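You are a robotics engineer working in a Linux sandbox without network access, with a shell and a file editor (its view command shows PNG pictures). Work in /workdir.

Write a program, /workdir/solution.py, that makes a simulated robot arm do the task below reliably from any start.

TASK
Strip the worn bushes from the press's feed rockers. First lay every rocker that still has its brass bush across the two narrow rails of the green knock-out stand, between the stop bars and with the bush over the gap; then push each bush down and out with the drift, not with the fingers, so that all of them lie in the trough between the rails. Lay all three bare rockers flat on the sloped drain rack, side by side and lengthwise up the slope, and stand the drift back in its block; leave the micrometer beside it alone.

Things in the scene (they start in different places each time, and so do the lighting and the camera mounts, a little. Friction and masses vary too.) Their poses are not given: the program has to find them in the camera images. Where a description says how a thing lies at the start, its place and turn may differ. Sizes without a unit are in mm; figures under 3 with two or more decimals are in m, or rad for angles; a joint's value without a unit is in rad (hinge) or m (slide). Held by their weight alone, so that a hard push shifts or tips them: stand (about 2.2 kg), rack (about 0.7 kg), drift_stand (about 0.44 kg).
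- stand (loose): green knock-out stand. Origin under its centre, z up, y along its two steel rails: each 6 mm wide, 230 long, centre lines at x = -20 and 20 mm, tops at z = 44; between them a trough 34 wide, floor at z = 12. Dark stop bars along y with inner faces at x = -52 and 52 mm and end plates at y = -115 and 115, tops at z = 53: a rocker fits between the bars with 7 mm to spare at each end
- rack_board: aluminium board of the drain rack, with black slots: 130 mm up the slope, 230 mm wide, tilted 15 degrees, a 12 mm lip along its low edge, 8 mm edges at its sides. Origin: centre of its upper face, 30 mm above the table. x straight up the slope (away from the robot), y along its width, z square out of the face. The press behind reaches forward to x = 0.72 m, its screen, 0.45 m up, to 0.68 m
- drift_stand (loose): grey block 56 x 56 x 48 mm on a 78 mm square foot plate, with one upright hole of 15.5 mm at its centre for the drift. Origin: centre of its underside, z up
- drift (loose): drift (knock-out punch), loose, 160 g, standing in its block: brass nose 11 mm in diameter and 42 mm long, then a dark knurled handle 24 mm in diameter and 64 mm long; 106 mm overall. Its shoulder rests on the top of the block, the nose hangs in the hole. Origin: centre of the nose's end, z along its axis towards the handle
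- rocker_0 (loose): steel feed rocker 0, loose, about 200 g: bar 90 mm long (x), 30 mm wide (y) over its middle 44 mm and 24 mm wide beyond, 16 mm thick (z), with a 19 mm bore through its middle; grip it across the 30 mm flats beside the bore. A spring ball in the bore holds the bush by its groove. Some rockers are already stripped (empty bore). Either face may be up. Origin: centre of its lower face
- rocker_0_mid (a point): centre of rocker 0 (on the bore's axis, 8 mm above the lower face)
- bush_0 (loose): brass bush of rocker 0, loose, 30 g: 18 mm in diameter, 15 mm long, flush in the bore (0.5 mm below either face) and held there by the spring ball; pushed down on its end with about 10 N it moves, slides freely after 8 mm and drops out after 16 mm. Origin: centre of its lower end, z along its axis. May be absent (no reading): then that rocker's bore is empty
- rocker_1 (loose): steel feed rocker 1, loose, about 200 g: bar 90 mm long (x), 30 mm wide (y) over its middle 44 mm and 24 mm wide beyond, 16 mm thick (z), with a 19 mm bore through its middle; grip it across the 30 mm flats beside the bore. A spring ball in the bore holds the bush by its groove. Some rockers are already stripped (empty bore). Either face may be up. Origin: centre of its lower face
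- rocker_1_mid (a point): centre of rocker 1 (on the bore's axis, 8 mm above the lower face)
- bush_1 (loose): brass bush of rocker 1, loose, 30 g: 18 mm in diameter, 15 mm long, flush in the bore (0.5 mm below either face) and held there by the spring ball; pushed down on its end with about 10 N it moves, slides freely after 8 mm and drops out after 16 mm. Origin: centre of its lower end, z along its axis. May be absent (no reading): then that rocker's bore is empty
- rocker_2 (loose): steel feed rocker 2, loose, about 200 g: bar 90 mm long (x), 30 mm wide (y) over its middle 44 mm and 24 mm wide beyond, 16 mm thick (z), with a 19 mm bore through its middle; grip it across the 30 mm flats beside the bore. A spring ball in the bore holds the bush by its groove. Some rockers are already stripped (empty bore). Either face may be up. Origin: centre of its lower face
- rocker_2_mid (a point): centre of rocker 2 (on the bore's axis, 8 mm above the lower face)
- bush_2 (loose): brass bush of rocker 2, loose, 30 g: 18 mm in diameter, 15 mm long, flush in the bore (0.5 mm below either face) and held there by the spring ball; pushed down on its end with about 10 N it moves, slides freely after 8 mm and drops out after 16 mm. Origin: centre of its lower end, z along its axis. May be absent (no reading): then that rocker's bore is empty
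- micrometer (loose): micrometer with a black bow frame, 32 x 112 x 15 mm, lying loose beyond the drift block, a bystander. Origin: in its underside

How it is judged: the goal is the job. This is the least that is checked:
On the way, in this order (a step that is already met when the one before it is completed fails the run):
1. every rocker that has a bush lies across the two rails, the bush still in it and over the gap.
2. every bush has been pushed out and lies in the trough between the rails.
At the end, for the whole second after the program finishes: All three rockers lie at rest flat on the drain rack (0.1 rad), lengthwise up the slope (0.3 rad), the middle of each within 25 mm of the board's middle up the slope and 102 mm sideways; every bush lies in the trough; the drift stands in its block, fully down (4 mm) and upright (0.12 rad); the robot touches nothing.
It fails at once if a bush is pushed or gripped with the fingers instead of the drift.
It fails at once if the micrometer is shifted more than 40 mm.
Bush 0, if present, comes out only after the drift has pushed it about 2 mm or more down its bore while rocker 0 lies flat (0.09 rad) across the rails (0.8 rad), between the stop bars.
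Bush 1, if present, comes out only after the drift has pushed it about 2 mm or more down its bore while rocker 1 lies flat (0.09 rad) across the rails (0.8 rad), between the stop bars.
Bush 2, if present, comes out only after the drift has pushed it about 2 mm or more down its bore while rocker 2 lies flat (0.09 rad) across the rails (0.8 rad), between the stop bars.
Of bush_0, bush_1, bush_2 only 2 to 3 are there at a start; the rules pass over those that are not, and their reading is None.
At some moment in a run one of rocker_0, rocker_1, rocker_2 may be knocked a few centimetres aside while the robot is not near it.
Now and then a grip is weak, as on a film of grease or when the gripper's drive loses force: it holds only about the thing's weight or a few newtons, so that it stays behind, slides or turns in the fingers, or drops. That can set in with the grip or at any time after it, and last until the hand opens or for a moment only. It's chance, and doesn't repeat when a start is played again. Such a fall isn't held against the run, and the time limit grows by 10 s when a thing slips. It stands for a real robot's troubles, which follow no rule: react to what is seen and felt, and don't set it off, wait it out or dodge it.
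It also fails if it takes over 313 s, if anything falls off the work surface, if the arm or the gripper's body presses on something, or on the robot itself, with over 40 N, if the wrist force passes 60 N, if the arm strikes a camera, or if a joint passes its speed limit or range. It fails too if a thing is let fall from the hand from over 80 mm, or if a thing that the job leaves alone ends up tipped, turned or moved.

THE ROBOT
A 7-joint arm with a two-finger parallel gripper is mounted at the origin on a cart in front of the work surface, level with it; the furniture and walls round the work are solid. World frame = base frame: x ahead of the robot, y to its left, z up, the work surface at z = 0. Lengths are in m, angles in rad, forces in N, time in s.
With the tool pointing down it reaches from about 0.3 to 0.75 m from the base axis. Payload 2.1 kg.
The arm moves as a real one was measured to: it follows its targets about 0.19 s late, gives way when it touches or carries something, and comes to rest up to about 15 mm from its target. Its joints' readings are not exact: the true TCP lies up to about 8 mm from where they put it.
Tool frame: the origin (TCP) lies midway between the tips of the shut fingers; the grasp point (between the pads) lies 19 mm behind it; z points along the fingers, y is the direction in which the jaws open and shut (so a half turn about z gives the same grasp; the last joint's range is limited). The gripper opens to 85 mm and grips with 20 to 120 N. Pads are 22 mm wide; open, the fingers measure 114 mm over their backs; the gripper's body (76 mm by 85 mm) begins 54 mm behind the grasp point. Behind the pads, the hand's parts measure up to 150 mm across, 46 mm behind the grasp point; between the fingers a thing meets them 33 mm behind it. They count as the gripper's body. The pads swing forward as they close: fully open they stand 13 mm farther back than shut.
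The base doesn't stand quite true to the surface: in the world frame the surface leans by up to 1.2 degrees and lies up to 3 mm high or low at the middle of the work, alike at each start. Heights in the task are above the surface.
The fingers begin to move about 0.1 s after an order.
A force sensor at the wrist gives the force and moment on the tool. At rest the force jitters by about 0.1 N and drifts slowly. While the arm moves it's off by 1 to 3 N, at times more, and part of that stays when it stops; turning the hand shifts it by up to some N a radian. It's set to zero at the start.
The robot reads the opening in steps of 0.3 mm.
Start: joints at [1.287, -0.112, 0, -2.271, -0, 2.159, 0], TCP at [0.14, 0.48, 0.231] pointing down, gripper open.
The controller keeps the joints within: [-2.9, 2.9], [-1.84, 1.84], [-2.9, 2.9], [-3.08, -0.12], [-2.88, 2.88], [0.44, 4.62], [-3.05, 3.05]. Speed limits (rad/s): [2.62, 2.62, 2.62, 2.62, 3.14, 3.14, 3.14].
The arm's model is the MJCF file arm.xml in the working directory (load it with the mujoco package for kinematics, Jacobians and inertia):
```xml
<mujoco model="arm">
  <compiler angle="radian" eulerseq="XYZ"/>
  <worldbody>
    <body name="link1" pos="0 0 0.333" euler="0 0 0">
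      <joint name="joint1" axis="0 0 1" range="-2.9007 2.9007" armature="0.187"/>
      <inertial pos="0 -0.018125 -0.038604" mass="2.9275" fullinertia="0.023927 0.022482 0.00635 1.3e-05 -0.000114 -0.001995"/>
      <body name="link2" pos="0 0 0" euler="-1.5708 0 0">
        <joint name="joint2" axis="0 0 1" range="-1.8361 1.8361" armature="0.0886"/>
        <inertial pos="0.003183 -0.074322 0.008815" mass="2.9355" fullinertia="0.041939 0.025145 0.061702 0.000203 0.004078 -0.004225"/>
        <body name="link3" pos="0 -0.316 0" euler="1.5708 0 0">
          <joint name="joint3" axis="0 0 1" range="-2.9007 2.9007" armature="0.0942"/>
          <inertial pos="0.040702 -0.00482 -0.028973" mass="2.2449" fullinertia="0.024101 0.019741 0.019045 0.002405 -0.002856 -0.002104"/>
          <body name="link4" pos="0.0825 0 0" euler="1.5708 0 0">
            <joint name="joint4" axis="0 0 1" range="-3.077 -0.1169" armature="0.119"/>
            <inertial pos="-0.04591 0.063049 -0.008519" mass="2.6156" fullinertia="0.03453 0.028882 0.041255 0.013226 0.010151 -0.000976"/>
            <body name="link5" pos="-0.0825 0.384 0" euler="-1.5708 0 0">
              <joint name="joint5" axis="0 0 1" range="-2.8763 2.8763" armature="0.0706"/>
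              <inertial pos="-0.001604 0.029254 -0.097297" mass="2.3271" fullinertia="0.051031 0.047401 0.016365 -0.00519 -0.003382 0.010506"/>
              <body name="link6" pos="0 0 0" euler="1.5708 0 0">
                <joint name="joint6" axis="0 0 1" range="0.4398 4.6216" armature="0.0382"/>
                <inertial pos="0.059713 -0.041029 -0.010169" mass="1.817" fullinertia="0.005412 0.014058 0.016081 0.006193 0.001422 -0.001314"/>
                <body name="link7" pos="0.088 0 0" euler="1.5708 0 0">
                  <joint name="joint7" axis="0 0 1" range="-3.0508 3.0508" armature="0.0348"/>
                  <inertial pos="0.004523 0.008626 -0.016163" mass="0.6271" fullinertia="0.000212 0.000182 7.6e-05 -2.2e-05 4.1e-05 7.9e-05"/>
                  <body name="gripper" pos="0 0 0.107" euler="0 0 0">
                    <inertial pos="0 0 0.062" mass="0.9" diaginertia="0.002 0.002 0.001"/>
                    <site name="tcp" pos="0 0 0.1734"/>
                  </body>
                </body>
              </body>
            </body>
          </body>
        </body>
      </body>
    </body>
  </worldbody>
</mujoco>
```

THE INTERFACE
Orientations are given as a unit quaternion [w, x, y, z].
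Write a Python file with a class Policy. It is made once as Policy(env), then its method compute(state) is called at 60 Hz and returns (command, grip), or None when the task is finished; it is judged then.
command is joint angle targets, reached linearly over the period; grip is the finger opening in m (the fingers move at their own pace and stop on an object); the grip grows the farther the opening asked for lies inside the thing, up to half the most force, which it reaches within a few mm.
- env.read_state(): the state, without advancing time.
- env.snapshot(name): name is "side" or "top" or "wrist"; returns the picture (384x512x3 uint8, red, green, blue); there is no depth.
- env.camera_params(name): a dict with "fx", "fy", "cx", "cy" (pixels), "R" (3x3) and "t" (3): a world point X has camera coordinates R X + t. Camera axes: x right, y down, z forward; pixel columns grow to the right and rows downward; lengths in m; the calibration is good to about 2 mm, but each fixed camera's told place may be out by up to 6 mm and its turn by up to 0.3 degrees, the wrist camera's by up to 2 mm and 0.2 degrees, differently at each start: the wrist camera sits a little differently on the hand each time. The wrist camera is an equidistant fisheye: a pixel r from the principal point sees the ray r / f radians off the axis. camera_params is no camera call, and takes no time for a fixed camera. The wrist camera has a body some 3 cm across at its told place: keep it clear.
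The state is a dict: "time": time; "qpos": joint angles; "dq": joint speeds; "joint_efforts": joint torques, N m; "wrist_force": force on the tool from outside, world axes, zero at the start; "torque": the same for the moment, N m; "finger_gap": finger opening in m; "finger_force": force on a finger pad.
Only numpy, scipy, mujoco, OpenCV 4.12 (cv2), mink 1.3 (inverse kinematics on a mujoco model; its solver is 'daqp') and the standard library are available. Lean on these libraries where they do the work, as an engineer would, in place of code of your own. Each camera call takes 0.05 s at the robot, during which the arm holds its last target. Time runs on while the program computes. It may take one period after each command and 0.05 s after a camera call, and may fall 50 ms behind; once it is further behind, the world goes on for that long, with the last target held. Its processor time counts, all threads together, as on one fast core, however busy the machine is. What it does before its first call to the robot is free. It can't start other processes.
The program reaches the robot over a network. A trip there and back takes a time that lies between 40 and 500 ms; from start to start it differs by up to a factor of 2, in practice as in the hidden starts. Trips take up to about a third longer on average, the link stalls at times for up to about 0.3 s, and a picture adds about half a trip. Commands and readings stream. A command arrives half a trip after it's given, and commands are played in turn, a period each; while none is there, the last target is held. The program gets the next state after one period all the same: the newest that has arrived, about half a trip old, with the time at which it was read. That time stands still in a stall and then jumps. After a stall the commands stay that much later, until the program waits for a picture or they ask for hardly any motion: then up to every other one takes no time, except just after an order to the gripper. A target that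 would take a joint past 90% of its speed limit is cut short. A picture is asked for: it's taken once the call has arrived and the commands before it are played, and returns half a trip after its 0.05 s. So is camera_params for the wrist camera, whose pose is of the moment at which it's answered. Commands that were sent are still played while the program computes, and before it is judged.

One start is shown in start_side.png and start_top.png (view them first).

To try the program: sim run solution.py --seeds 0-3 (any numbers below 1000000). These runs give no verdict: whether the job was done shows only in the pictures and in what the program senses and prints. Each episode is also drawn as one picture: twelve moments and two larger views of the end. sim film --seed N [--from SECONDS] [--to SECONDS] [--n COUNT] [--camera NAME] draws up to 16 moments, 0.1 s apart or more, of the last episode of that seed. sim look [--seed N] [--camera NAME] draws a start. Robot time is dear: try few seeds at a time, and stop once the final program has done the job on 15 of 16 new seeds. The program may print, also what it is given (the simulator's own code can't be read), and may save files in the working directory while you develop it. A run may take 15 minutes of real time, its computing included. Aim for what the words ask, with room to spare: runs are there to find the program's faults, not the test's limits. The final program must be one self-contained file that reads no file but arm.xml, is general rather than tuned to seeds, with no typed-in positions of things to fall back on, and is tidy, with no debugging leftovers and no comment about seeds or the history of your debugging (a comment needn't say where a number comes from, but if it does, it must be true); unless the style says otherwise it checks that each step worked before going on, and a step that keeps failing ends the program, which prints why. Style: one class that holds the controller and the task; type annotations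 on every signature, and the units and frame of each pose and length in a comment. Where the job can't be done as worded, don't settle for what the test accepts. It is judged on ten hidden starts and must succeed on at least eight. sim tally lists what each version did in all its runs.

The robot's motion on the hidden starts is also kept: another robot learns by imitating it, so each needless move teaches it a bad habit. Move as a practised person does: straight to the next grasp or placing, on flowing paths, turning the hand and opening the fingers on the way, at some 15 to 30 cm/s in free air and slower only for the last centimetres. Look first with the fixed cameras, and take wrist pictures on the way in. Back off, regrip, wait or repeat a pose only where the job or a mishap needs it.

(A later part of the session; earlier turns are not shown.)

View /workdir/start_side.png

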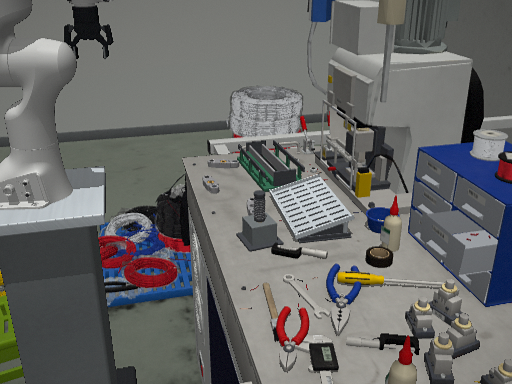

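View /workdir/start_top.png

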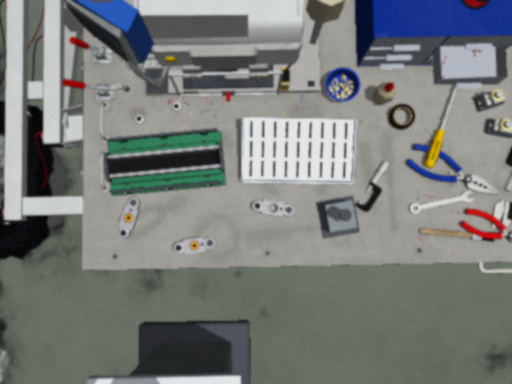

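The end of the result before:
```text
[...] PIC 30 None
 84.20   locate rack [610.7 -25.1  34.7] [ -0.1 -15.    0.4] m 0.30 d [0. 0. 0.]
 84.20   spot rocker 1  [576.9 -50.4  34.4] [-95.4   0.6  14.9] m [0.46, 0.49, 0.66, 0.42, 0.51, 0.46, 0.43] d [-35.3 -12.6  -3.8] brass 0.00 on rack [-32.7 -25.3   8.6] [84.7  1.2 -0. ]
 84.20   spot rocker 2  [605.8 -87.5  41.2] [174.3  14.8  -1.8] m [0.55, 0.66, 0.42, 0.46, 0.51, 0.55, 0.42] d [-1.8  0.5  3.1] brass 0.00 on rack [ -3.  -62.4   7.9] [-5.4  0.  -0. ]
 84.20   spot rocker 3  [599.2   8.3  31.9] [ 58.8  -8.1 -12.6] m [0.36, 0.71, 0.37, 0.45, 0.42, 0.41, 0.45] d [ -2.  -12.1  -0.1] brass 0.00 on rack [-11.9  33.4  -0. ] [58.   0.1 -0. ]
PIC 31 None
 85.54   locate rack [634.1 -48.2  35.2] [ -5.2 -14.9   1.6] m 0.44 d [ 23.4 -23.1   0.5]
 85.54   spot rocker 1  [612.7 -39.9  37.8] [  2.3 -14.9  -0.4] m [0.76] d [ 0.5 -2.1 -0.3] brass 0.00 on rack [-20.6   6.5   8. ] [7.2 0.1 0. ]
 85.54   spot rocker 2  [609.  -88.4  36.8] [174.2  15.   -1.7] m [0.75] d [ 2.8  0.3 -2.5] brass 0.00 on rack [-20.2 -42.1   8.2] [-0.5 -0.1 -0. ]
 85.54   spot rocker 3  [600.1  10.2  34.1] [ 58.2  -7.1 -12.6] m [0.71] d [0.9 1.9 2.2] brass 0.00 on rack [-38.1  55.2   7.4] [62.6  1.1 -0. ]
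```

```bash
cd /workdir; export OMP_NUM_THREADS=1; python - <<'E'
s=open('solution.py').read()
def between(a,b,new):
    global s
    i=s.index(a); j=s.index(b,i); s=s[:i]+new+s[j:]
def rep(a,b):
    global s
    assert s.count(a)==1,(s.count(a),a); s=s.replace(a,b)

between("    def locate(self","    def spot_near(",'''    def locate(self, view: View, fixture: Thing) -> bool:
        """Update a fixture's pose from a wrist picture; False if it has never been seen from close by."""
        best, before = 0.42, fixture.pose
        stages = [(0.011, 0.025), (0.035, 0.1)] if fixture.seen else [(0.035, 0.025), (0.035, 0.1)]
        for reach, turn in stages:
            rough, _ = self.search(view, fixture.shape, before, reach, self.yaws(-turn, turn, 0.025))[0]
            pose, match = self.fit([view], fixture.shape, rough, (0.01, 0.01, 0.01, 0.005, 0.005, 0.05))
            if match > best:
                best, fixture.pose, fixture.seen, view.fixture = match, pose, True, fixture
            if best > 0.5:
                break
        return fixture.seen

    def spot(self, view: View, thing: Thing) -> bool:
        """Update a loose thing's pose from a wrist picture; if it is missing in plain sight, it is lost."""
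        flat = thing is not self.drift and abs(thing.pose[2, 2]) > 0.9
        plane, depth_spread = thing.pose if flat else self.pose(thing.pose[:3, 3]), 0.01
        attitude = np.linalg.inv(plane) @ thing.pose
        if flat and view.fixture is not None and view.fixture is self.support(thing.pose):
            local = self.lying(thing.pose, self.seat(view.fixture, 0))
            x, y, z, yaw = self.coordinates(local)[:4]
            if abs(z) < 0.006 and self.tilt(local) < 0.07:
                plane, depth_spread = self.seat(view.fixture, 0) @ self.pose((x, y, 0), yaw), 0.001
        others = [other.pose[:3, 3] for other in self.rockers
                  if other is not thing and other is not self.held and not other.lost]

        def candidates(reach: float, turn: float, count: int) -> list[tuple[Array, float]]:
            attitudes = [yaw @ attitude for yaw in self.yaws(-turn, turn, 0.07)]
            fits = [self.fit_thing([view], thing, rough, (0.01, 0.01, depth_spread, 0.01, 0.02, 0.05))
                    for rough, _ in self.search(view, thing.shape, plane, reach, attitudes, count)]
            return [hit for hit in fits if all(np.linalg.norm(hit[0][:3, 3] - other) > 0.015 for other in others)]

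        # The farther from where it was expected, the better the match has to be.
        pose, match = (candidates(0.024, 0.14, 1) or [(plane, 0.0)])[0]
        _, aside, _, turn = self.coordinates(self.lying(pose, plane))[:4]
        found = match > (0.5 if flat and (abs(aside) > 0.004 or abs(turn) > 0.06) else 0.33)
        if flat and match < 0.58:
            for hit in candidates(0.08, 1.54, 6):
                if hit[1] > max(match, 0.58):
                    (pose, match), found = hit, True
        if found:
            thing.pose, thing.seen, thing.lost = pose, True, False
            thing.bush = flat and match > 0.5 and self.brass_in_bore(view, pose) > 0.7 or thing.bush
        else:
            in_sight, full = self.measure(view, thing.shape, thing.pose, 2)[:, 8:].sum(axis=0)
            thing.lost = thing.lost or in_sight > 0.55 * full
        return found

''')
rep("hand=self.hand(), to_camera=np.eye(4))","hand=self.hand(), to_camera=np.eye(4), fixture=None)")
rep('''seen=True, lost=False,
                           weight=1.6, grasps''','''seen=True, lost=False,
                           weight=1.6, bush=False, grasps''')
rep('''        if thing is self.drift and self.tilt(self.grasp.in_hand) < 0.2:
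            spread = (0.001, 0.002, 0.004, 0.005, 0.02, 1e-4)
        else:
            spread = (0.005, 0.003, 0.005, 0.02, 0.05, 0.02)
        pose, match = self.fit([view], thing.shape, view.hand @ self.grasp.in_hand, spread, (7, 5, 3, 2))
''','''        loose = (0.005, 0.003, 0.005, 0.02, 0.05, 0.02)
        if self.weak or self.tilt(self.grasp.in_hand @ self.flips(np.eye(4))[0]) > 9:
            spread = loose
        elif thing is self.drift:
            spread = (0.001, 0.002, 0.004, 0.005, 0.02, 1e-4) if self.tilt(self.grasp.in_hand) < 0.2 else loose
        else:
            spread = (0.003, 0.003, 0.002, 0.005, 0.003, 0.005)
        pose, match = self.fit([view], thing.shape, view.hand @ self.grasp.in_hand, spread, (7, 5, 3, 2))
'''.replace(" or self.tilt(self.grasp.in_hand @ self.flips(np.eye(4))[0]) > 9",""))
rep("self.fit_thing([view], thing, rough, (0.005, 0.003, 0.005, 0.02, 0.05, 0.02))","self.fit_thing([view], thing, rough, loose)")

# grasps
rep("for depth in (0.0045, 0.0015, -0.0015)\n                          for x in","\n                          for depth in (0.0045, 0.0015, -0.0015, BRIM) for x in")
rep("0.024, depth) \n","0.024, depth)\n")
rep("SPACING = 0.065 ","BRIM = -0.0057                # fingertips' depth below a rocker's centre, when they grip just its brim\nSPACING = 0.065 ")
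between("        for index in np.argsort(cost):","    def seat(self",'''        for index in np.argsort(cost):
            hand, width, opening = hands[index], thing.grasps.widths[index], thing.grasps.openings[index]
            way = [(0, width + 0.0025), (0, opening), (0.015, opening), (0.035, opening), (0.06, opening)]
            if (hand[2, 2] > np.cos(0.85)
                    and all(self.clearance(self.hand_solids(self.raised(hand, height), gap)) > 0.001
                            for height, gap in way) and self.reachable(hand)):
                return Grasp(hand=hand, width=width, opening=opening, depth=thing.grasps.depths[index])
        return None

''')
between("    def rocker_grasps(","    def plan_grasp(",'''    def grasp_table(self, rows: list[tuple[Array, Vector, float, float, float, float]]) -> SimpleNamespace:
        """Grasps from rows of the hand's turn and a point on its axis (both in the thing's frame),
        the fingertips' depth beyond that point, the thing's width, the opening and the drawback."""
        turns, points, depths, widths, openings, drawbacks = map(np.array, zip(*rows))
        turns[:, :3, 3] = points - depths[:, None] * turns[:, :3, 2]
        return SimpleNamespace(hands=turns, depths=depths, widths=widths, openings=openings, drawbacks=drawbacks)

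    def rocker_grasps(self) -> SimpleNamespace:
        """All the ways to grip a rocker."""
        rows = []
        for roll, lean, flip, play in itertools.product(np.arange(4) * np.pi / 2, np.arange(-3, 4) * 0.3,
                                                        (0, np.pi), (0.016, 0.008)):
            if round(np.cos(roll)):  # across the flats or across an end
                places = [(x, 0.030 if abs(x) < 0.022 else 0.024, depth)
                          for depth in (0.0045, 0.0015, -0.0015, BRIM) if depth != BRIM or lean == 0
                          for x in (0, -0.01, 0.01, -0.018, 0.018, -0.035, 0.035)]
            else:                    # across the faces, well clear of the bush
                places = [(x, 0.016, depth) for depth in (0.002, -0.003) for x in (-0.03, 0.03) if abs(lean) < 0.4]
            turn = self.pose(roll=roll) @ self.pose(pitch=lean) @ self.pose(yaw=flip)
            rows += [(turn, (x, 0, 0), depth, width, width + play,
                      25 * abs(x) + 80 * (0.0045 - depth) + 0.5 * (depth == BRIM) + 1.5 * abs(lean) - 25 * play)
                     for x, width, depth in places]
        return self.grasp_table(rows)

    def drift_grasps(self) -> SimpleNamespace:
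        """All the ways to grip the drift's handle."""
        rows = []
        for spin, lean in itertools.product(np.arange(24) * np.pi / 12, np.arange(-6, 7) * 0.2):
            turn = self.pose(yaw=spin, pitch=lean)
            rows += [(turn, (0, 0, z), depth, 0.024, 0.024 + play,
                      20 * abs(z) + 30 * (0.015 - depth) + 1.2 * abs(lean) + 0.6 * (lean < -0.3) - 20 * play)
                     for z in (0, 0.015, -0.015) for depth in (0.015, 0.008, 0.004) for play in (0.022, 0.008)]
        return self.grasp_table(rows)

''')
rep("x, z = (0, RAIL_TOP) if fixture is self.stand else (-0.010, 0)","x, z = (0, RAIL_TOP) if fixture is self.stand else (-0.012, 0)")
rep("-0.016 < x < 0.03 and","-0.013 < x < 0.032 and")
rep("abs(y) < 0.098 and","abs(y) < 0.103 and")
between("    def plan_slide(","    # ---------------------------------------------------------------- the state",'''    def plan_slide(self, rocker: Thing) -> Array:
        """The world offset by which to slide a rocker to have room to grip it; on a fixture, only sideways."""
        fixture, pose = self.support(rocker.pose), self.lying(rocker.pose, np.eye(4))
        if fixture is None:
            directions = [turn[:3, 0] for turn in self.yaws(0, 5.8, np.pi / 6)]
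        else:
            directions = [fixture.pose[:3, 1], -fixture.pose[:3, 1]]
        self.arrange_solids(rocker)
        self.put_solid(rocker.name, self.pose((0, 0, -1)))

        def merit(offset: Array) -> float:
            room = self.clearance(self.hand_solids(self.shifted(pose, offset), 0.052))
            squeeze = min(self.clearance({rocker.name: self.raised(self.shifted(pose, share * offset), 0.004)})
                          for share in (0.4, 0.7, 1))
            return room + 2 * squeeze - 0.05 * np.linalg.norm(offset)

        return max((distance * direction for distance in (0.012, 0.02, 0.03, 0.045) for direction in directions), key=merit)

''')
between("    def slide(self","    def lay(self",'''    def slide(self, rocker: Thing) -> Steps:
        """Press the fingertips on a rocker's two ends, clear of its bore, and slide it to a free place."""
        offset = self.plan_slide(rocker)
        hand = max((flip @ self.pose((0, 0, ROCKER_HALF - 0.004), np.pi / 2) for flip in self.flips(rocker.pose)),
                   key=lambda hand: 9 * hand[2, 2] + hand[0, 0])
        self.opening = 0.056
        yield from self.travel(self.raised(hand, 0.045))
        self.touching = True
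        height = yield from self.touch_down(hand, 0.015)
        self.load = -9.0
        yield from self.rest(15)
        yield from self.move(self.shifted(self.raised(hand, height), 1.15 * offset), 0.05)
        yield from self.rest()
        self.load = 0.0
        yield from self.rest(12)
        self.touching = False
        rocker.pose, rocker.seen = self.shifted(rocker.pose, offset), False

    def feel_brim(self, rocker: Thing, grasp: Grasp) -> Steps:
        """Touch a rocker's upper face with the fingertips, and correct its pose and a grasp of its brim by that."""
        self.opening = grasp.width - 0.006
        face = self.raised(grasp.hand, ROCKER_HALF + BRIM)
        error = yield from self.touch_down(face, 0.014)
        rocker.pose = self.shifted(rocker.pose, error * face[:3, 2])
        grasp.hand = self.raised(grasp.hand, error - 0.0013)
        yield from self.move(self.raised(face, error + 0.003), SLOW)
        self.opening = grasp.opening
        yield from self.rest(2 * BLEND)

''')
rep('''            thing.seen = False
            self.spot(view, thing)
            thing.lost |= not thing.seen
''','''            if (fixture := self.support(thing.pose)) is not None:
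                self.locate(view, fixture)
            thing.lost = not self.spot(view, thing)
''')
rep('''        self.opening = grasp.opening
        if not (yield from self.lower(grasp.hand, 0.022)):
''','''        self.opening = grasp.opening
        if grasp.depth == BRIM:
            yield from self.feel_brim(thing, grasp)
        if not (yield from self.lower(grasp.hand, 0.022)):
''')
rep('''        blocked = self.resistance(goal, 7)
''','''        blocked, run_in = self.resistance(goal, 7), min(run_in, self.height_above(goal))
''')
rep('''            self.spot_near(view, fixture.pose[:3, 3], 0.12)
            placing =''','''            self.spot_near(view, fixture.pose[:3, 3], 0.12)
            if any(other.lost for other in self.rockers):  # the held rocker may hide where it has gone
                y = self.apply(np.linalg.inv(fixture.pose), placing.target[:3, 3])[1]
                yield from self.travel(self.shifted(self.waypoint(), fixture.pose[:3, :3] @ (0.04, -np.sign(y) * 0.06, 0.02)))
                view = self.look("wrist")
                self.cover(view, view.hand @ self.in_hand, rocker.hull)
                self.locate(view, fixture)
                self.spot_near(view, fixture.pose[:3, 3], 0.12)
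            placing =''')
rep('''            attempts[name] += 1
''','''            attempts[name] += 1 if trouble else 0.5
''')
rep("TRIES = 7                     # of any one step, before the program gives up","TRIES = 8                     # of any one step before the program gives up; one that worked counts half")
rep("attempts: Counter[str] = Counter()","attempts: dict[str, float] = defaultdict(float)")
rep("from collections import Counter, deque","from collections import defaultdict, deque")
open('solution.py','w').write(s)
m=open('dev/mk.py').read()
m=m.replace("s.ms=[]; super().spot(view,k);","s.ms=[]; r=super().spot(view,k);").replace('''brass {s.brass_in_bore(view,k.pose):.2f}{loc}")''','''brass {s.brass_in_bore(view,k.pose):.2f}{loc}"); return r''').replace("{'LOST' if k.lost else ''}","{'LOST' if k.lost else '' if r else 'unseen'}")
m=m.replace("s.ev('SLIDE '+' > '.join(map(show,r)))","s.ev(f'SLIDE {r*1000}')").replace("if k!='cues'}","if k not in ('cues','fixture')}")
open('dev/mk.py','w').write(m)
m=open('dev/mock.py').read().replace("k.seen=True; k.lost=False","k.seen=True; k.lost=False; k.bush=b; return True").replace("    def spot(s,v,k):\n","    def spot(s,v,k):\n        b=k.bush\n")
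open('dev/mock.py','w').write(m)
E
python dev/mk.py; python dev/replay2.py old/v2_1068.pkl 2,4,6,12,14,15,17,18,24,25,26,28,29,30,31| cut -c1-230
```

```text
PIC 2 rocker 3
  6.04   in_hand True [-1.6 -2.2  2.4] [ 0.   0.1 -0. ] m 0.61 was [-1.5  0.3  3. ] [ 0.1  0.1 -0. ]
  6.04   locate stand [ 591.4 -279.1    5.1] [ 0.9 -0.  -0.1] m 0.75 d [  6.3 -15.2   5.1]
PIC 4 rocker 1
 10.68   in_hand True [-1.1 -2.2  2.8] [-0.   0.1  0. ] m 0.58 was [-0.9  0.3  3.2] [-0.   0.1  0. ]
 10.68   locate stand [ 592.5 -280.2    4. ] [ 0.8  0.1 -0.1] m 0.67 d [ 1.1 -1.1 -1. ]
 10.68   spot rocker 3  [ 593.3 -215.5   56. ] [ 1.   0.2 -0.1] m [0.48, 0.48, 0.38, 0.3, 0.37, 0.37, 0.33] d [ 2.9 -1.4 -1. ] brass 1.00 on stand [ 1.6 64.6 52.1] [0.2 0.1 0. ]
PIC 6 rocker 2
 16.53   in_hand True [-2.1 -2.2  3. ] [179.9  -0.1   0. ] m 0.69 was [-1.1 -0.9  3.2] [-180.    -0.1    0. ]
 16.53   locate stand [ 593.6 -280.3    2.7] [ 0.8  0.2 -0.2] m 0.55 d [ 1.1 -0.1 -1.3]
 16.53   spot rocker 1  [ 595.8 -280.5   54.8] [ 1.2  0.2 -0.2] m [0.47, 0.79, 0.5, 0.37, 0.44, 0.47, 0.51] d [ 3.2 -0.4 -1.3] brass 1.00 on stand [ 2.  -0.5 52.1] [0.4 0.  0. ]
 16.53   spot rocker 3  [ 594.5 -215.5   54.5] [ 1.1  0.3 -0.2] m [0.79] d [ 1.5  0.1 -2.2] brass 1.00 on stand [ 1.7 64.5 52. ] [0.2 0.1 0. ]
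PIC 12 None
 31.82   locate stand [ 594.3 -281.     3.5] [ 0.8  0.1 -0.4] m 0.53 d [ 2.2  0.2 -0.6]
 31.82   spot rocker 1  [ 596.3 -281.1   55.6] [ 1.2  0.3 -0.4] m [0.46, 0.8, 0.74, 0.5, 0.38, 0.46, 0.32] d [ 2.1  0.6 -0.8] brass 0.00 on stand [ 1.8 -0.5 52.1] [0.4 0.1 0. ]
 31.82   spot rocker 2  [ 597.1 -345.6   56.2] [-179.2   -0.1    0.5] m [0.74] d [ 2.8  0.  -1.8] brass 0.25 on stand [  1.8 -65.   52.2] [ 0.1 -0.1 -0. ]
 31.82   spot rocker 3  [ 595.2 -216.2   55. ] [ 0.9  0.2 -0.4] m [0.8] d [ 2.2  0.2 -1. ] brass 0.00 on stand [ 1.6 64.3 52. ] [0.2 0.  0. ]
PIC 14 None
 36.88   locate stand [ 591.6 -279.3    4.4] [ 0.8  0.2 -0.4] m 0.65 d [-0.5  1.9  0.4]
 36.88   spot rocker 1  [ 593.7 -279.9   56.5] [ 1.2  0.2 -0.4] m [0.51, 0.71, 0.52, 0.46, 0.51, 0.46, 0.39] d [-2.1  1.5 -0.2] brass 0.00 on stand [ 2.  -0.9 52.1] [ 0.4  0.  -0. ]
 36.88   spot rocker 3  [ 592.4 -214.8   56.2] [ 1.   0.1 -0.4] m [0.71] d [-0.6  1.7  0.2] brass 0.00 on stand [ 1.6 64.2 52.2] [ 0.2 -0.1 -0. ]
PIC 15 rocker 3
 39.62   in_hand True [-0.7 -2.1  3.8] [-0.1  0.1  0.1] m 0.61 was [-0.5  0.2  4.3] [-0.   0.1  0.1]
 39.62   locate rack [607.3 -23.3  34.6] [  1.8 -15.    0.1] m 0.78 d [-0.6  2.6  0.4]
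 39.62   spot rocker 2  [588.  -91.2  37. ] [-178.4   14.8   -0.1] m [0.75] d [-9.9 -0.1 -2.1] brass 0.00 on rack [-20.2 -67.3   8. ] [-0.2  0.2 -0. ]
PIC 17 rocker 1
 45.47   in_hand True [-0.7 -2.1  3.6] [-0.   0.1  0. ] m 0.61 was [-0.5 -0.1  4.2] [0.  0.1 0. ]
 45.47   locate rack [605.9 -23.8  34.3] [  1.6 -15.    0.2] m 0.67 d [-1.4 -0.5 -0.3]
 45.47   spot rocker 2  [586.3 -91.5  36.5] [-178.7   14.7   -0.3] m [0.8] d [-1.7 -0.2 -0.3] brass 0.00 on rack [-20.2 -67.1   7.9] [-0.4  0.3 -0. ]
 45.47   spot rocker 3  [555.2  19.4  29.4] [ 88.8  -1.1 -15. ] m [0.4, 0.8, 0.76, 0.43, 0.47, 0.41, 0.39] d [-40.4  43.  -10.4] brass 0.00 on rack [-49.   44.6   7.9] [87.  -0.2 -0. ]
PIC 18 None
 47.11   locate rack [607.8 -23.7  34.5] [ -0.1 -15.    0.5] m 0.64 d [1.9 0.  0.2]
 47.11   spot rocker 1  [589.2  54.1  61.8] [  4.1 -14.6  -0.5] m [0.37, 0.37, 0.42, 0.39, 0.39, 0.37, 0.38] d [3.  3.8 3.8] brass 0.00 on rack [-11.1  78.   30.5] [4.1 0.3 0.1]
 47.11   spot rocker 2  [586.4 -90.8  36.4] [179.7  14.9  -0.5] m [0.8] d [-0.   0.9  0.1] brass 0.00 on rack [-20.  -67.    7.9] [-0.2  0.1 -0. ]
 47.11   spot rocker 3 LOST [584.6  -6.5  39.7] [ 11.  -14.8  -2.2] m [0.42, 0.41, 0.31, 0.41, 0.48, 0.34, 0.49] d [0. 0. 0.] brass 0.00 on rack [-21.1  17.3  10.8] [10.8  0.   0.1]
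PIC 24 None
 58.28   locate rack [609.1 -24.3  35.1] [ -0.1 -15.    0.5] m 0.62 d [ 3.2 -0.5  0.8]
 58.28   spot rocker 1  [592.3  51.8  49.4] [ 1.8 -1.5 -3.1] m [0.71] d [ 0.1  0.1 -0.2] brass 0.00 on rack [-12.7  76.2  17.6] [ 1.8 13.5 -3.1]
 58.28   spot rocker 2  [587.6 -91.4  37. ] [179.7  15.   -0.5] m [0.82] d [1.2 0.2 0.7] brass 0.00 on rack [-20.2 -67.1   8. ] [-0.2 -0.1 -0. ]
 58.28   spot rocker 3  [565.9  14.6  19.5] [ 82.8  -2.7 -14.7] m [0.57, 0.51, 0.57, 0.44, 0.36, 0.45, 0.47] d [-1.1 -3.2 -4.8] brass 0.00 on rack [-45.8  38.8  -4.1] [82.4 -0.3  0.1]
PIC 25 rocker 1
 60.70   in_hand True [-1.4 -2.2  2.8] [-0.   0.1 -0. ] m 0.59 was [-0.7  0.5  3.4] [ 0.   0.1 -0. ]
 60.70   locate rack [610.7 -25.1  34.7] [ -0.1 -15.    0.4] m 0.65 d [ 4.8 -1.3  0.4]
 60.70   spot rocker 2  [589.2 -92.2  36.9] [180.   15.   -0.4] m [0.56, 0.45, 0.56, 0.45, 0.42, 0.41, 0.32] d [ 2.8 -0.6  0.5] brass 0.00 on rack [-20.1 -67.1   8.1] [ 0.1 -0.  -0. ]
 60.70   spot rocker 3  [560.9  20.   28.8] [ 90.5  -0.8 -15. ] m [0.66] d [-5.   5.4  9.3] brass 0.00 on rack [-49.7  45.    6.8] [-89.6   0.5   0. ]
PIC 26 None
 63.85   locate rack [610.5 -21.4  35.3] [ -0.2 -15.    0.3] m 0.65 d [-0.2  3.7  0.6]
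 63.85   spot rocker 1  [589.  -36.6  37.9] [ -0.1 -14.9   0.3] m [0.73] d [-10.    1.5  -1.9] brass 0.00 on rack [-20.1 -15.2   8.1] [0.1 0.  0. ]
 63.85   spot rocker 2  [588.9 -88.8  37.5] [179.6  14.9  -0.4] m [0.73] d [ 0.2  3.1 -0. ] brass 0.00 on rack [-20.1 -67.4   8. ] [-0.2  0.1 -0. ]
 63.85   spot rocker 3  [560.3  23.   30.3] [ 89.7  -0.1 -15. ] m [0.72] d [-0.6  3.   1.5] brass 0.00 on rack [-49.9  44.3   7.9] [89.9  0.2 -0. ]
PIC 28 None
 75.25   locate rack [633.6 -25.2  34.8] [ -4.9 -14.8   1.5] m 0.49 d [22.9 -0.1  0.1]
 75.25   spot rocker 1  [610.9 -39.2  37. ] [ -1.9 -14.9   0.7] m [0.5, 0.71, 0.44, 0.43, 0.47, 0.35, 0.42] d [18.4 -2.2 -0.6] brass 0.00 on rack [-20.1 -15.7   8.1] [ 2.9 -0.  -0. ]
 75.25   spot rocker 2  [607.  -90.3  35.9] [174.8  14.8  -1.5] m [0.51, 0.34, 0.47, 0.4, 0.44, 0.47, 0.5] d [15.5 -1.4 -1.6] brass 0.00 on rack [-20.  -67.    8.1] [-0.3 -0.  -0. ]
 75.25   spot rocker 3  [597.6  13.8  33. ] [ 59.9  -7.7 -12.8] m [0.37, 0.71, 0.46, 0.42, 0.45, 0.49, 0.42] d [ -1.9 -13.1  -5.3] brass 0.00 on rack [-38.4  36.    7.4] [63.7  0.1 -0. ]
PIC 29 None
 76.59   locate rack [633.3 -48.2  35.1] [ -4.9 -14.9   1.5] m 0.44 d [ 22.6 -23.1   0.4]
 76.59   spot rocker 1  [612.4 -37.8  37.8] [ -2.  -14.8   0.7] m [0.78] d [ 3.1  0.1 -1.6] brass 0.00 on rack [-20.3   8.7   8. ] [ 2.9  0.1 -0. ]
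 76.59   spot rocker 2  [608.4 -88.4  36.8] [174.5  14.9  -1.6] m [0.74] d [ 4.5 -1.6 -3.6] brass 0.00 on rack [-20.2 -42.    8.2] [-0.6 -0.  -0. ]
 76.59   spot rocker 3  [599.2  14.8  34. ] [ 59.2  -6.9 -12.7] m [0.72] d [0.7 1.2 2.2] brass 0.00 on rack [-38.4  60.    7.5] [63.3  1.1 -0. ]
PIC 30 None
 84.20   locate rack [634.5 -25.9  35. ] [ -5.2 -14.8   1.7] m 0.50 d [23.8 -0.9  0.3]
 84.20   spot rocker 1 unseen [612.2 -37.8  38.1] [ -1.9 -14.5   0.9] m [0.49, 0.68, 0.46, 0.41, 0.45, 0.39, 0.42] d [0. 0. 0.] brass 0.00 on rack [-19.6 -13.6   8.9] [3.2 0.4 0. ]
 84.20   spot rocker 2  [607.3 -90.9  35.8] [174.7  14.8  -1.6] m [0.52, 0.4, 0.42, 0.41, 0.45, 0.48, 0.39] d [-0.2 -2.9 -2.2] brass 0.00 on rack [-20.3 -66.9   8.2] [-0.1  0.1 -0. ]
 84.20   spot rocker 3  [598.6   8.6  33.4] [ 58.8  -8.2 -12.6] m [0.33, 0.68, 0.41, 0.45, 0.42, 0.46, 0.41] d [ -2.6 -11.8   1.5] brass 0.00 on rack [-38.   31.4   7.5] [62.9 -0.1 -0. ]
PIC 31 None
 85.54   locate rack [634.2 -48.2  35.2] [ -5.2 -14.9   1.6] m 0.44 d [ 23.5 -23.1   0.5]
 85.54   spot rocker 1  [612.8 -39.9  37.8] [  2.2 -14.9  -0.4] m [0.76] d [ 0.6 -2.1 -0.3] brass 0.00 on rack [-20.6   6.6   8. ] [ 7.2  0.1 -0. ]
 85.54   spot rocker 2  [609.  -88.4  36.8] [174.2  15.   -1.7] m [0.75] d [ 2.8  0.3 -2.6] brass 0.00 on rack [-20.3 -42.1   8.2] [-0.6 -0.1 -0. ]
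 85.54   spot rocker 3  [600.2  10.2  34. ] [ 58.2  -7.1 -12.6] m [0.71] d [1.  1.9 2.2] brass 0.00 on rack [-38.1  55.3   7.5] [62.6  1.1 -0. ]
```

```bash
cd /workdir; export OMP_NUM_THREADS=1; cat > dev/ed.py <<'E'
s=open('/workdir/solution.py').read()
def between(a,b,new):
    global s
    i=s.index(a); j=s.index(b,i); s=s[:i]+new+s[j:]
def rep(a,b):
    global s
    assert s.count(a)==1,(s.count(a),a); s=s.replace(a,b)
def save(): open('/workdir/solution.py','w').write(s)
E
PYTHONPATH=dev python - <<'E'
from ed import *
between("        best, before = 0.42","            pose, match = self.fit([view], fixture.shape",'''        best, plane = 0.42, self.pose(fixture.pose[:3, 3])
        attitude = np.linalg.inv(plane) @ fixture.pose
        wide = (0.035, 0.011 if fixture is self.rack and fixture.seen else 0.035)  # the slots repeat sideways
        for reach, turn in (0.011 if fixture.seen else wide, 0.025), (wide, 0.1):
            attitudes = [yaw @ attitude for yaw in self.yaws(-turn, turn, 0.025)]
            rough, _ = self.search(view, fixture.shape, plane, reach, attitudes)[0]
''')
rep("found = match > (0.5 if flat and (abs(aside) > 0.004 or abs(turn) > 0.06) else 0.33)","found = match > (0.33 if not flat else 0.42 if abs(aside) < 0.004 and abs(turn) < 0.06 else 0.5)")
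rep("in_sight > 0.55 * full","in_sight > 0.65 * full")
rep("if any(other.lost for other in self.rockers):  # the held rocker may hide where it has gone","if any(other.lost and self.support(other.pose) is fixture for other in self.rockers):\n                # The held rocker may hide where that one has gone.")
save()
E
python dev/mk.py; python dev/replay2.py old/v2_1068.pkl | grep -a "locate\|LOST\|unseen" | cut -c1-130; python dev/mock.py "range(32)"; rm -f data/run*
```

```text
  6.04   locate stand [ 591.4 -279.1    5. ] [ 0.9 -0.  -0.1] m 0.76 d [  6.3 -15.2   5. ]
 10.68   locate stand [ 592.5 -280.2    4. ] [ 0.8  0.1 -0.1] m 0.67 d [ 1.1 -1.1 -1. ]
 16.53   locate stand [ 593.6 -280.2    2.6] [ 0.8  0.2 -0.2] m 0.55 d [ 1.1 -0.  -1.4]
 21.71   locate stand [ 594.1 -281.7    2.8] [ 0.7  0.2 -0.3] m 0.56 d [ 0.5 -1.4  0.1]
 23.67   locate stand [ 593.3 -281.1    3.2] [ 0.7  0.2 -0.4] m 0.54 d [-0.9  0.6  0.4]
 25.66   locate stand [ 592.1 -281.2    4.1] [ 0.6  0.2 -0.4] m 0.60 d [-1.2 -0.1  0.9]
 31.82   locate stand [ 594.3 -281.     3.5] [ 0.7  0.2 -0.4] m 0.53 d [ 2.2  0.2 -0.6]
 34.63   locate rack [607.8 -25.8  34.4] [  1.4 -15.    0. ] m 0.87 d [ 11.2 -13.2   4.3]
 36.88   locate stand [ 591.6 -279.3    4.5] [ 0.8  0.2 -0.4] m 0.65 d [-0.5  1.9  0.4]
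 39.62   locate rack [607.3 -23.3  34.6] [  1.8 -15.    0.1] m 0.78 d [-0.6  2.6  0.4]
 42.51   locate stand [ 592.9 -279.6    3.9] [ 0.8  0.2 -0.4] m 0.70 d [ 0.8  1.5 -0.2]
 45.47   locate rack [605.9 -23.8  34.3] [  1.6 -15.    0.2] m 0.67 d [-1.4 -0.5 -0.3]
 47.11   locate rack [607.8 -23.7  34.4] [ -0.2 -15.    0.3] m 0.65 d [1.9 0.1 0.1]
 47.11   spot rocker 1 LOST [586.2  50.3  58. ] [  1.7 -14.5   0.1] m [0.37, 0.37, 0.42, 0.39, 0.39, 0.37, 0.38] d [0. 0. 0.] bras
 47.11   spot rocker 3 unseen [584.6  -6.5  39.7] [ 11.  -14.8  -2.2] m [0.43, 0.41, 0.29, 0.41, 0.34, 0.47, 0.48] d [0. 0. 0.] br
 53.50   locate rack [609.5 -25.9  34. ] [ -0.2 -15.    0.1] m 0.72 d [ 3.6 -2.1 -0.3]
 54.42   locate rack [611.5 -25.5  33.6] [ -0.1 -14.9   0.2] m 0.67 d [ 5.6 -1.7 -0.7]
 54.42   spot rocker 3 LOST [567.   17.8  24.4] [ 79.2  -3.4 -14.5] m [0.41, 0.65, 0.41, 0.46, 0.39, 0.4, 0.43] d [0. 0. 0.] brass
 56.98   locate rack [610.  -24.1  34.3] [ -0.1 -15.    0.1] m 0.73 d [ 4.1 -0.3  0. ]
 58.28   locate rack [609.2 -24.3  34.9] [ -0.1 -15.    0.2] m 0.64 d [ 3.3 -0.5  0.6]
 60.70   locate rack [610.7 -25.   34.8] [ -0.2 -15.    0.2] m 0.66 d [ 4.8 -1.2  0.4]
 63.85   locate rack [610.5 -21.4  35.3] [ -0.2 -15.    0.3] m 0.65 d [-0.2  3.7  0.6]
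 65.97   locate rack [614.6 -22.1  34.7] [ -1.  -15.    0.5] m 0.65 d [3.9 3.  0. ]
 75.25   locate rack [633.8 -25.1  34.7] [ -5.3 -14.9   0.5] m 0.57 d [23.1  0.  -0. ]
 76.59   locate rack [635.8 -23.3  35. ] [ -5.4 -15.    0.2] m 0.61 d [25.1  1.8  0.3]
 84.20   locate rack [634.7 -26.   34.5] [ -5.4 -15.    0.2] m 0.62 d [24.  -0.9 -0.2]
 84.20   spot rocker 1 unseen [612.2 -37.8  38.1] [ -1.9 -14.5   0.9] m [0.5, 0.72, 0.42, 0.46, 0.51, 0.47, 0.43] d [0. 0. 0.] bra
 85.54   locate rack [636.6 -23.4  35.1] [ -5.6 -15.    0.2] m 0.63 d [25.9  1.7  0.4]
Done: the bushes are out, the rockers are on the rack and the drift is in its block.
log 1068 wall 4
0 time 42.3 max joint speed 1.82 []
Done: the bushes are out, the rockers are on the rack and the drift is in its block.
log 1068 wall 3
1 time 41.8 max joint speed 1.67 []
Done: the bushes are out, the rockers are on the rack and the drift is in its block.
log 1068 wall 3
2 time 39.9 max joint speed 1.5 []
Done: the bushes are out, the rockers are on the rack and the drift is in its block.
log 1068 wall 3
3 time 41.4 max joint speed 1.12 []
Done: the bushes are out, the rockers are on the rack and the drift is in its block.
log 1068 wall 3
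4 time 41.1 max joint speed 1.06 []
Done: the bushes are out, the rockers are on the rack and the drift is in its block.
log 1068 wall 4
5 time 38.3 max joint speed 1.61 []
Done: the bushes are out, the rockers are on the rack and the drift is in its block.
log 1068 wall 4
6 time 45.1 max joint speed 1.25 []
Done: the bushes are out, the rockers are on the rack and the drift is in its block.
log 1068 wall 4
7 time 41.3 max joint speed 1.9 []
Done: the bushes are out, the rockers are on the rack and the drift is in its block.
log 1068 wall 4
8 time 45.1 max joint speed 1.21 []
Done: the bushes are out, the rockers are on the rack and the drift is in its block.
log 1068 wall 3
9 time 35.8 max joint speed 1.41 []
Done: the bushes are out, the rockers are on the rack and the drift is in its block.
log 1068 wall 5
10 time 37.1 max joint speed 2.0 []
Done: the bushes are out, the rockers are on the rack and the drift is in its block.
log 1068 wall 5
11 time 40.9 max joint speed 1.42 []
Done: the bushes are out, the rockers are on the rack and the drift is in its block.
log 1068 wall 4
12 time 38.0 max joint speed 1.51 []
Done: the bushes are out, the rockers are on the rack and the drift is in its block.
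log 1068 wall 4
13 time 37.2 max joint speed 2.28 []
Done: the bushes are out, the rockers are on the rack and the drift is in its block.
log 1068 wall 4
14 time 38.6 max joint speed 2.65 []
Done: the bushes are out, the rockers are on the rack and the drift is in its block.
log 1068 wall 4
15 time 45.4 max joint speed 1.68 []
Done: the bushes are out, the rockers are on the rack and the drift is in its block.
log 1068 wall 4
16 time 45.3 max joint speed 1.1 []
Done: the bushes are out, the rockers are on the rack and the drift is in its block.
log 1068 wall 3
17 time 37.0 max joint speed 1.56 []
Done: the bushes are out, the rockers are on the rack and the drift is in its block.
log 1068 wall 3
18 time 38.3 max joint speed 1.59 []
Done: the bushes are out, the rockers are on the rack and the drift is in its block.
log 1068 wall 4
19 time 44.4 max joint speed 0.97 []
Done: the bushes are out, the rockers are on the rack and the drift is in its block.
log 1068 wall 3
20 time 40.1 max joint speed 1.21 []
Done: the bushes are out, the rockers are on the rack and the drift is in its block.
log 1068 wall 3
21 time 39.5 max joint speed 1.16 []
Done: the bushes are out, the rockers are on the rack and the drift is in its block.
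log 1068 wall 3
22 time 34.8 max joint speed 1.18 []
Done: the bushes are out, the rockers are on the rack and the drift is in its block.
log 1068 wall 4
23 time 44.6 max joint speed 1.44 []
Done: the bushes are out, the rockers are on the rack and the drift is in its block.
log 1068 wall 3
24 time 35.3 max joint speed 1.63 []
Done: the bushes are out, the rockers are on the rack and the drift is in its block.
log 1068 wall 3
25 time 38.1 max joint speed 3.06 []
Done: the bushes are out, the rockers are on the rack and the drift is in its block.
log 1068 wall 3
26 time 39.3 max joint speed 1.84 []
Done: the bushes are out, the rockers are on the rack and the drift is in its block.
log 1068 wall 4
27 time 38.3 max joint speed 1.09 []
Done: the bushes are out, the rockers are on the rack and the drift is in its block.
log 1068 wall 4
28 time 41.0 max joint speed 1.86 []
Done: the bushes are out, the rockers are on the rack and the drift is in its block.
log 1068 wall 4
29 time 45.4 max joint speed 1.71 []
Done: the bushes are out, the rockers are on the rack and the drift is in its block.
log 1068 wall 3
30 time 34.6 max joint speed 1.45 []
Done: the bushes are out, the rockers are on the rack and the drift is in its block.
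log 1068 wall 3
31 time 36.5 max joint speed 1.67 []
```

```bash
cd /workdir; export OMP_NUM_THREADS=1; cat > dev/t3.py <<'E'
from mock import *
for n in (25,14,13,10):
    P=run(n,verbose=False); q=np.array([x['ref'] for x in P.L]); v=abs(np.diff(q,axis=0))*60; g=np.array([x['goal'] for x in P.L]); i,j=np.unravel_index(v.argmax(),v.shape)
    np.set_printoptions(precision=2); print('t',i/60,'joint',j+1,v[i-12:i+13:4,j],q[i],g[i],q.min(0),q.max(0))
E
python dev/t3.py; rm -f data/run*
```

```text
Done: the bushes are out, the rockers are on the rack and the drift is in its block.
log 1068 wall 5
25 time 38.1 max joint speed 3.06 []
t 32.083333333333336 joint 7 [1.24 2.14 2.86 3.06 2.93 2.73 2.51] [-0.41  0.26 -0.   -2.32  0.11  2.8  -0.29] [ 0.53 -0.23  0.08 -0.22 -0.22 -0.  ] [-0.71 -0.47 -0.   -2.84 -0.16  2.16 -0.93] [ 1.29  0.53  0.   -2.05  0.41  2.92  1.6 ]
Done: the bushes are out, the rockers are on the rack and the drift is in its block.
log 1068 wall 4
14 time 38.6 max joint speed 2.65 []
t 32.65 joint 7 [1.1  1.85 2.46 2.65 2.59 2.45 2.28] [-0.44  0.25 -0.   -2.33  0.15  2.8  -0.38] [ 0.52 -0.24  0.08 -0.2  -0.22 -0.  ] [-0.77 -0.36 -0.   -2.78 -0.13  2.16 -0.94] [ 1.29  0.53  0.   -2.03  0.42  2.92  1.26]
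Done: the bushes are out, the rockers are on the rack and the drift is in its block.
log 1068 wall 5
13 time 37.2 max joint speed 2.28 []
t 25.666666666666668 joint 7 [1.59 1.82 2.09 2.28 2.02 1.24 0.43] [-0.37  0.2   0.   -2.36  0.06  2.76 -0.17] [ 0.53 -0.2   0.09 -0.25 -0.2  -0.  ] [-0.77 -0.36 -0.   -2.75 -0.04  2.16 -0.8 ] [ 1.29  0.55  0.   -1.94  0.35  2.91  0.71]
Done: the bushes are out, the rockers are on the rack and the drift is in its block.
log 1068 wall 4
10 time 37.1 max joint speed 2.0 []
t 25.716666666666665 joint 7 [1.34 1.59 1.85 2.   1.68 0.94 0.28] [-0.29  0.18  0.   -2.39  0.11  2.75 -0.34] [ 0.53 -0.16  0.09 -0.05 -0.2  -0.  ] [-0.71 -0.33 -0.   -2.75 -0.01  2.16 -0.89] [ 1.29  0.54  0.   -1.97  0.39  2.92  1.14]
```

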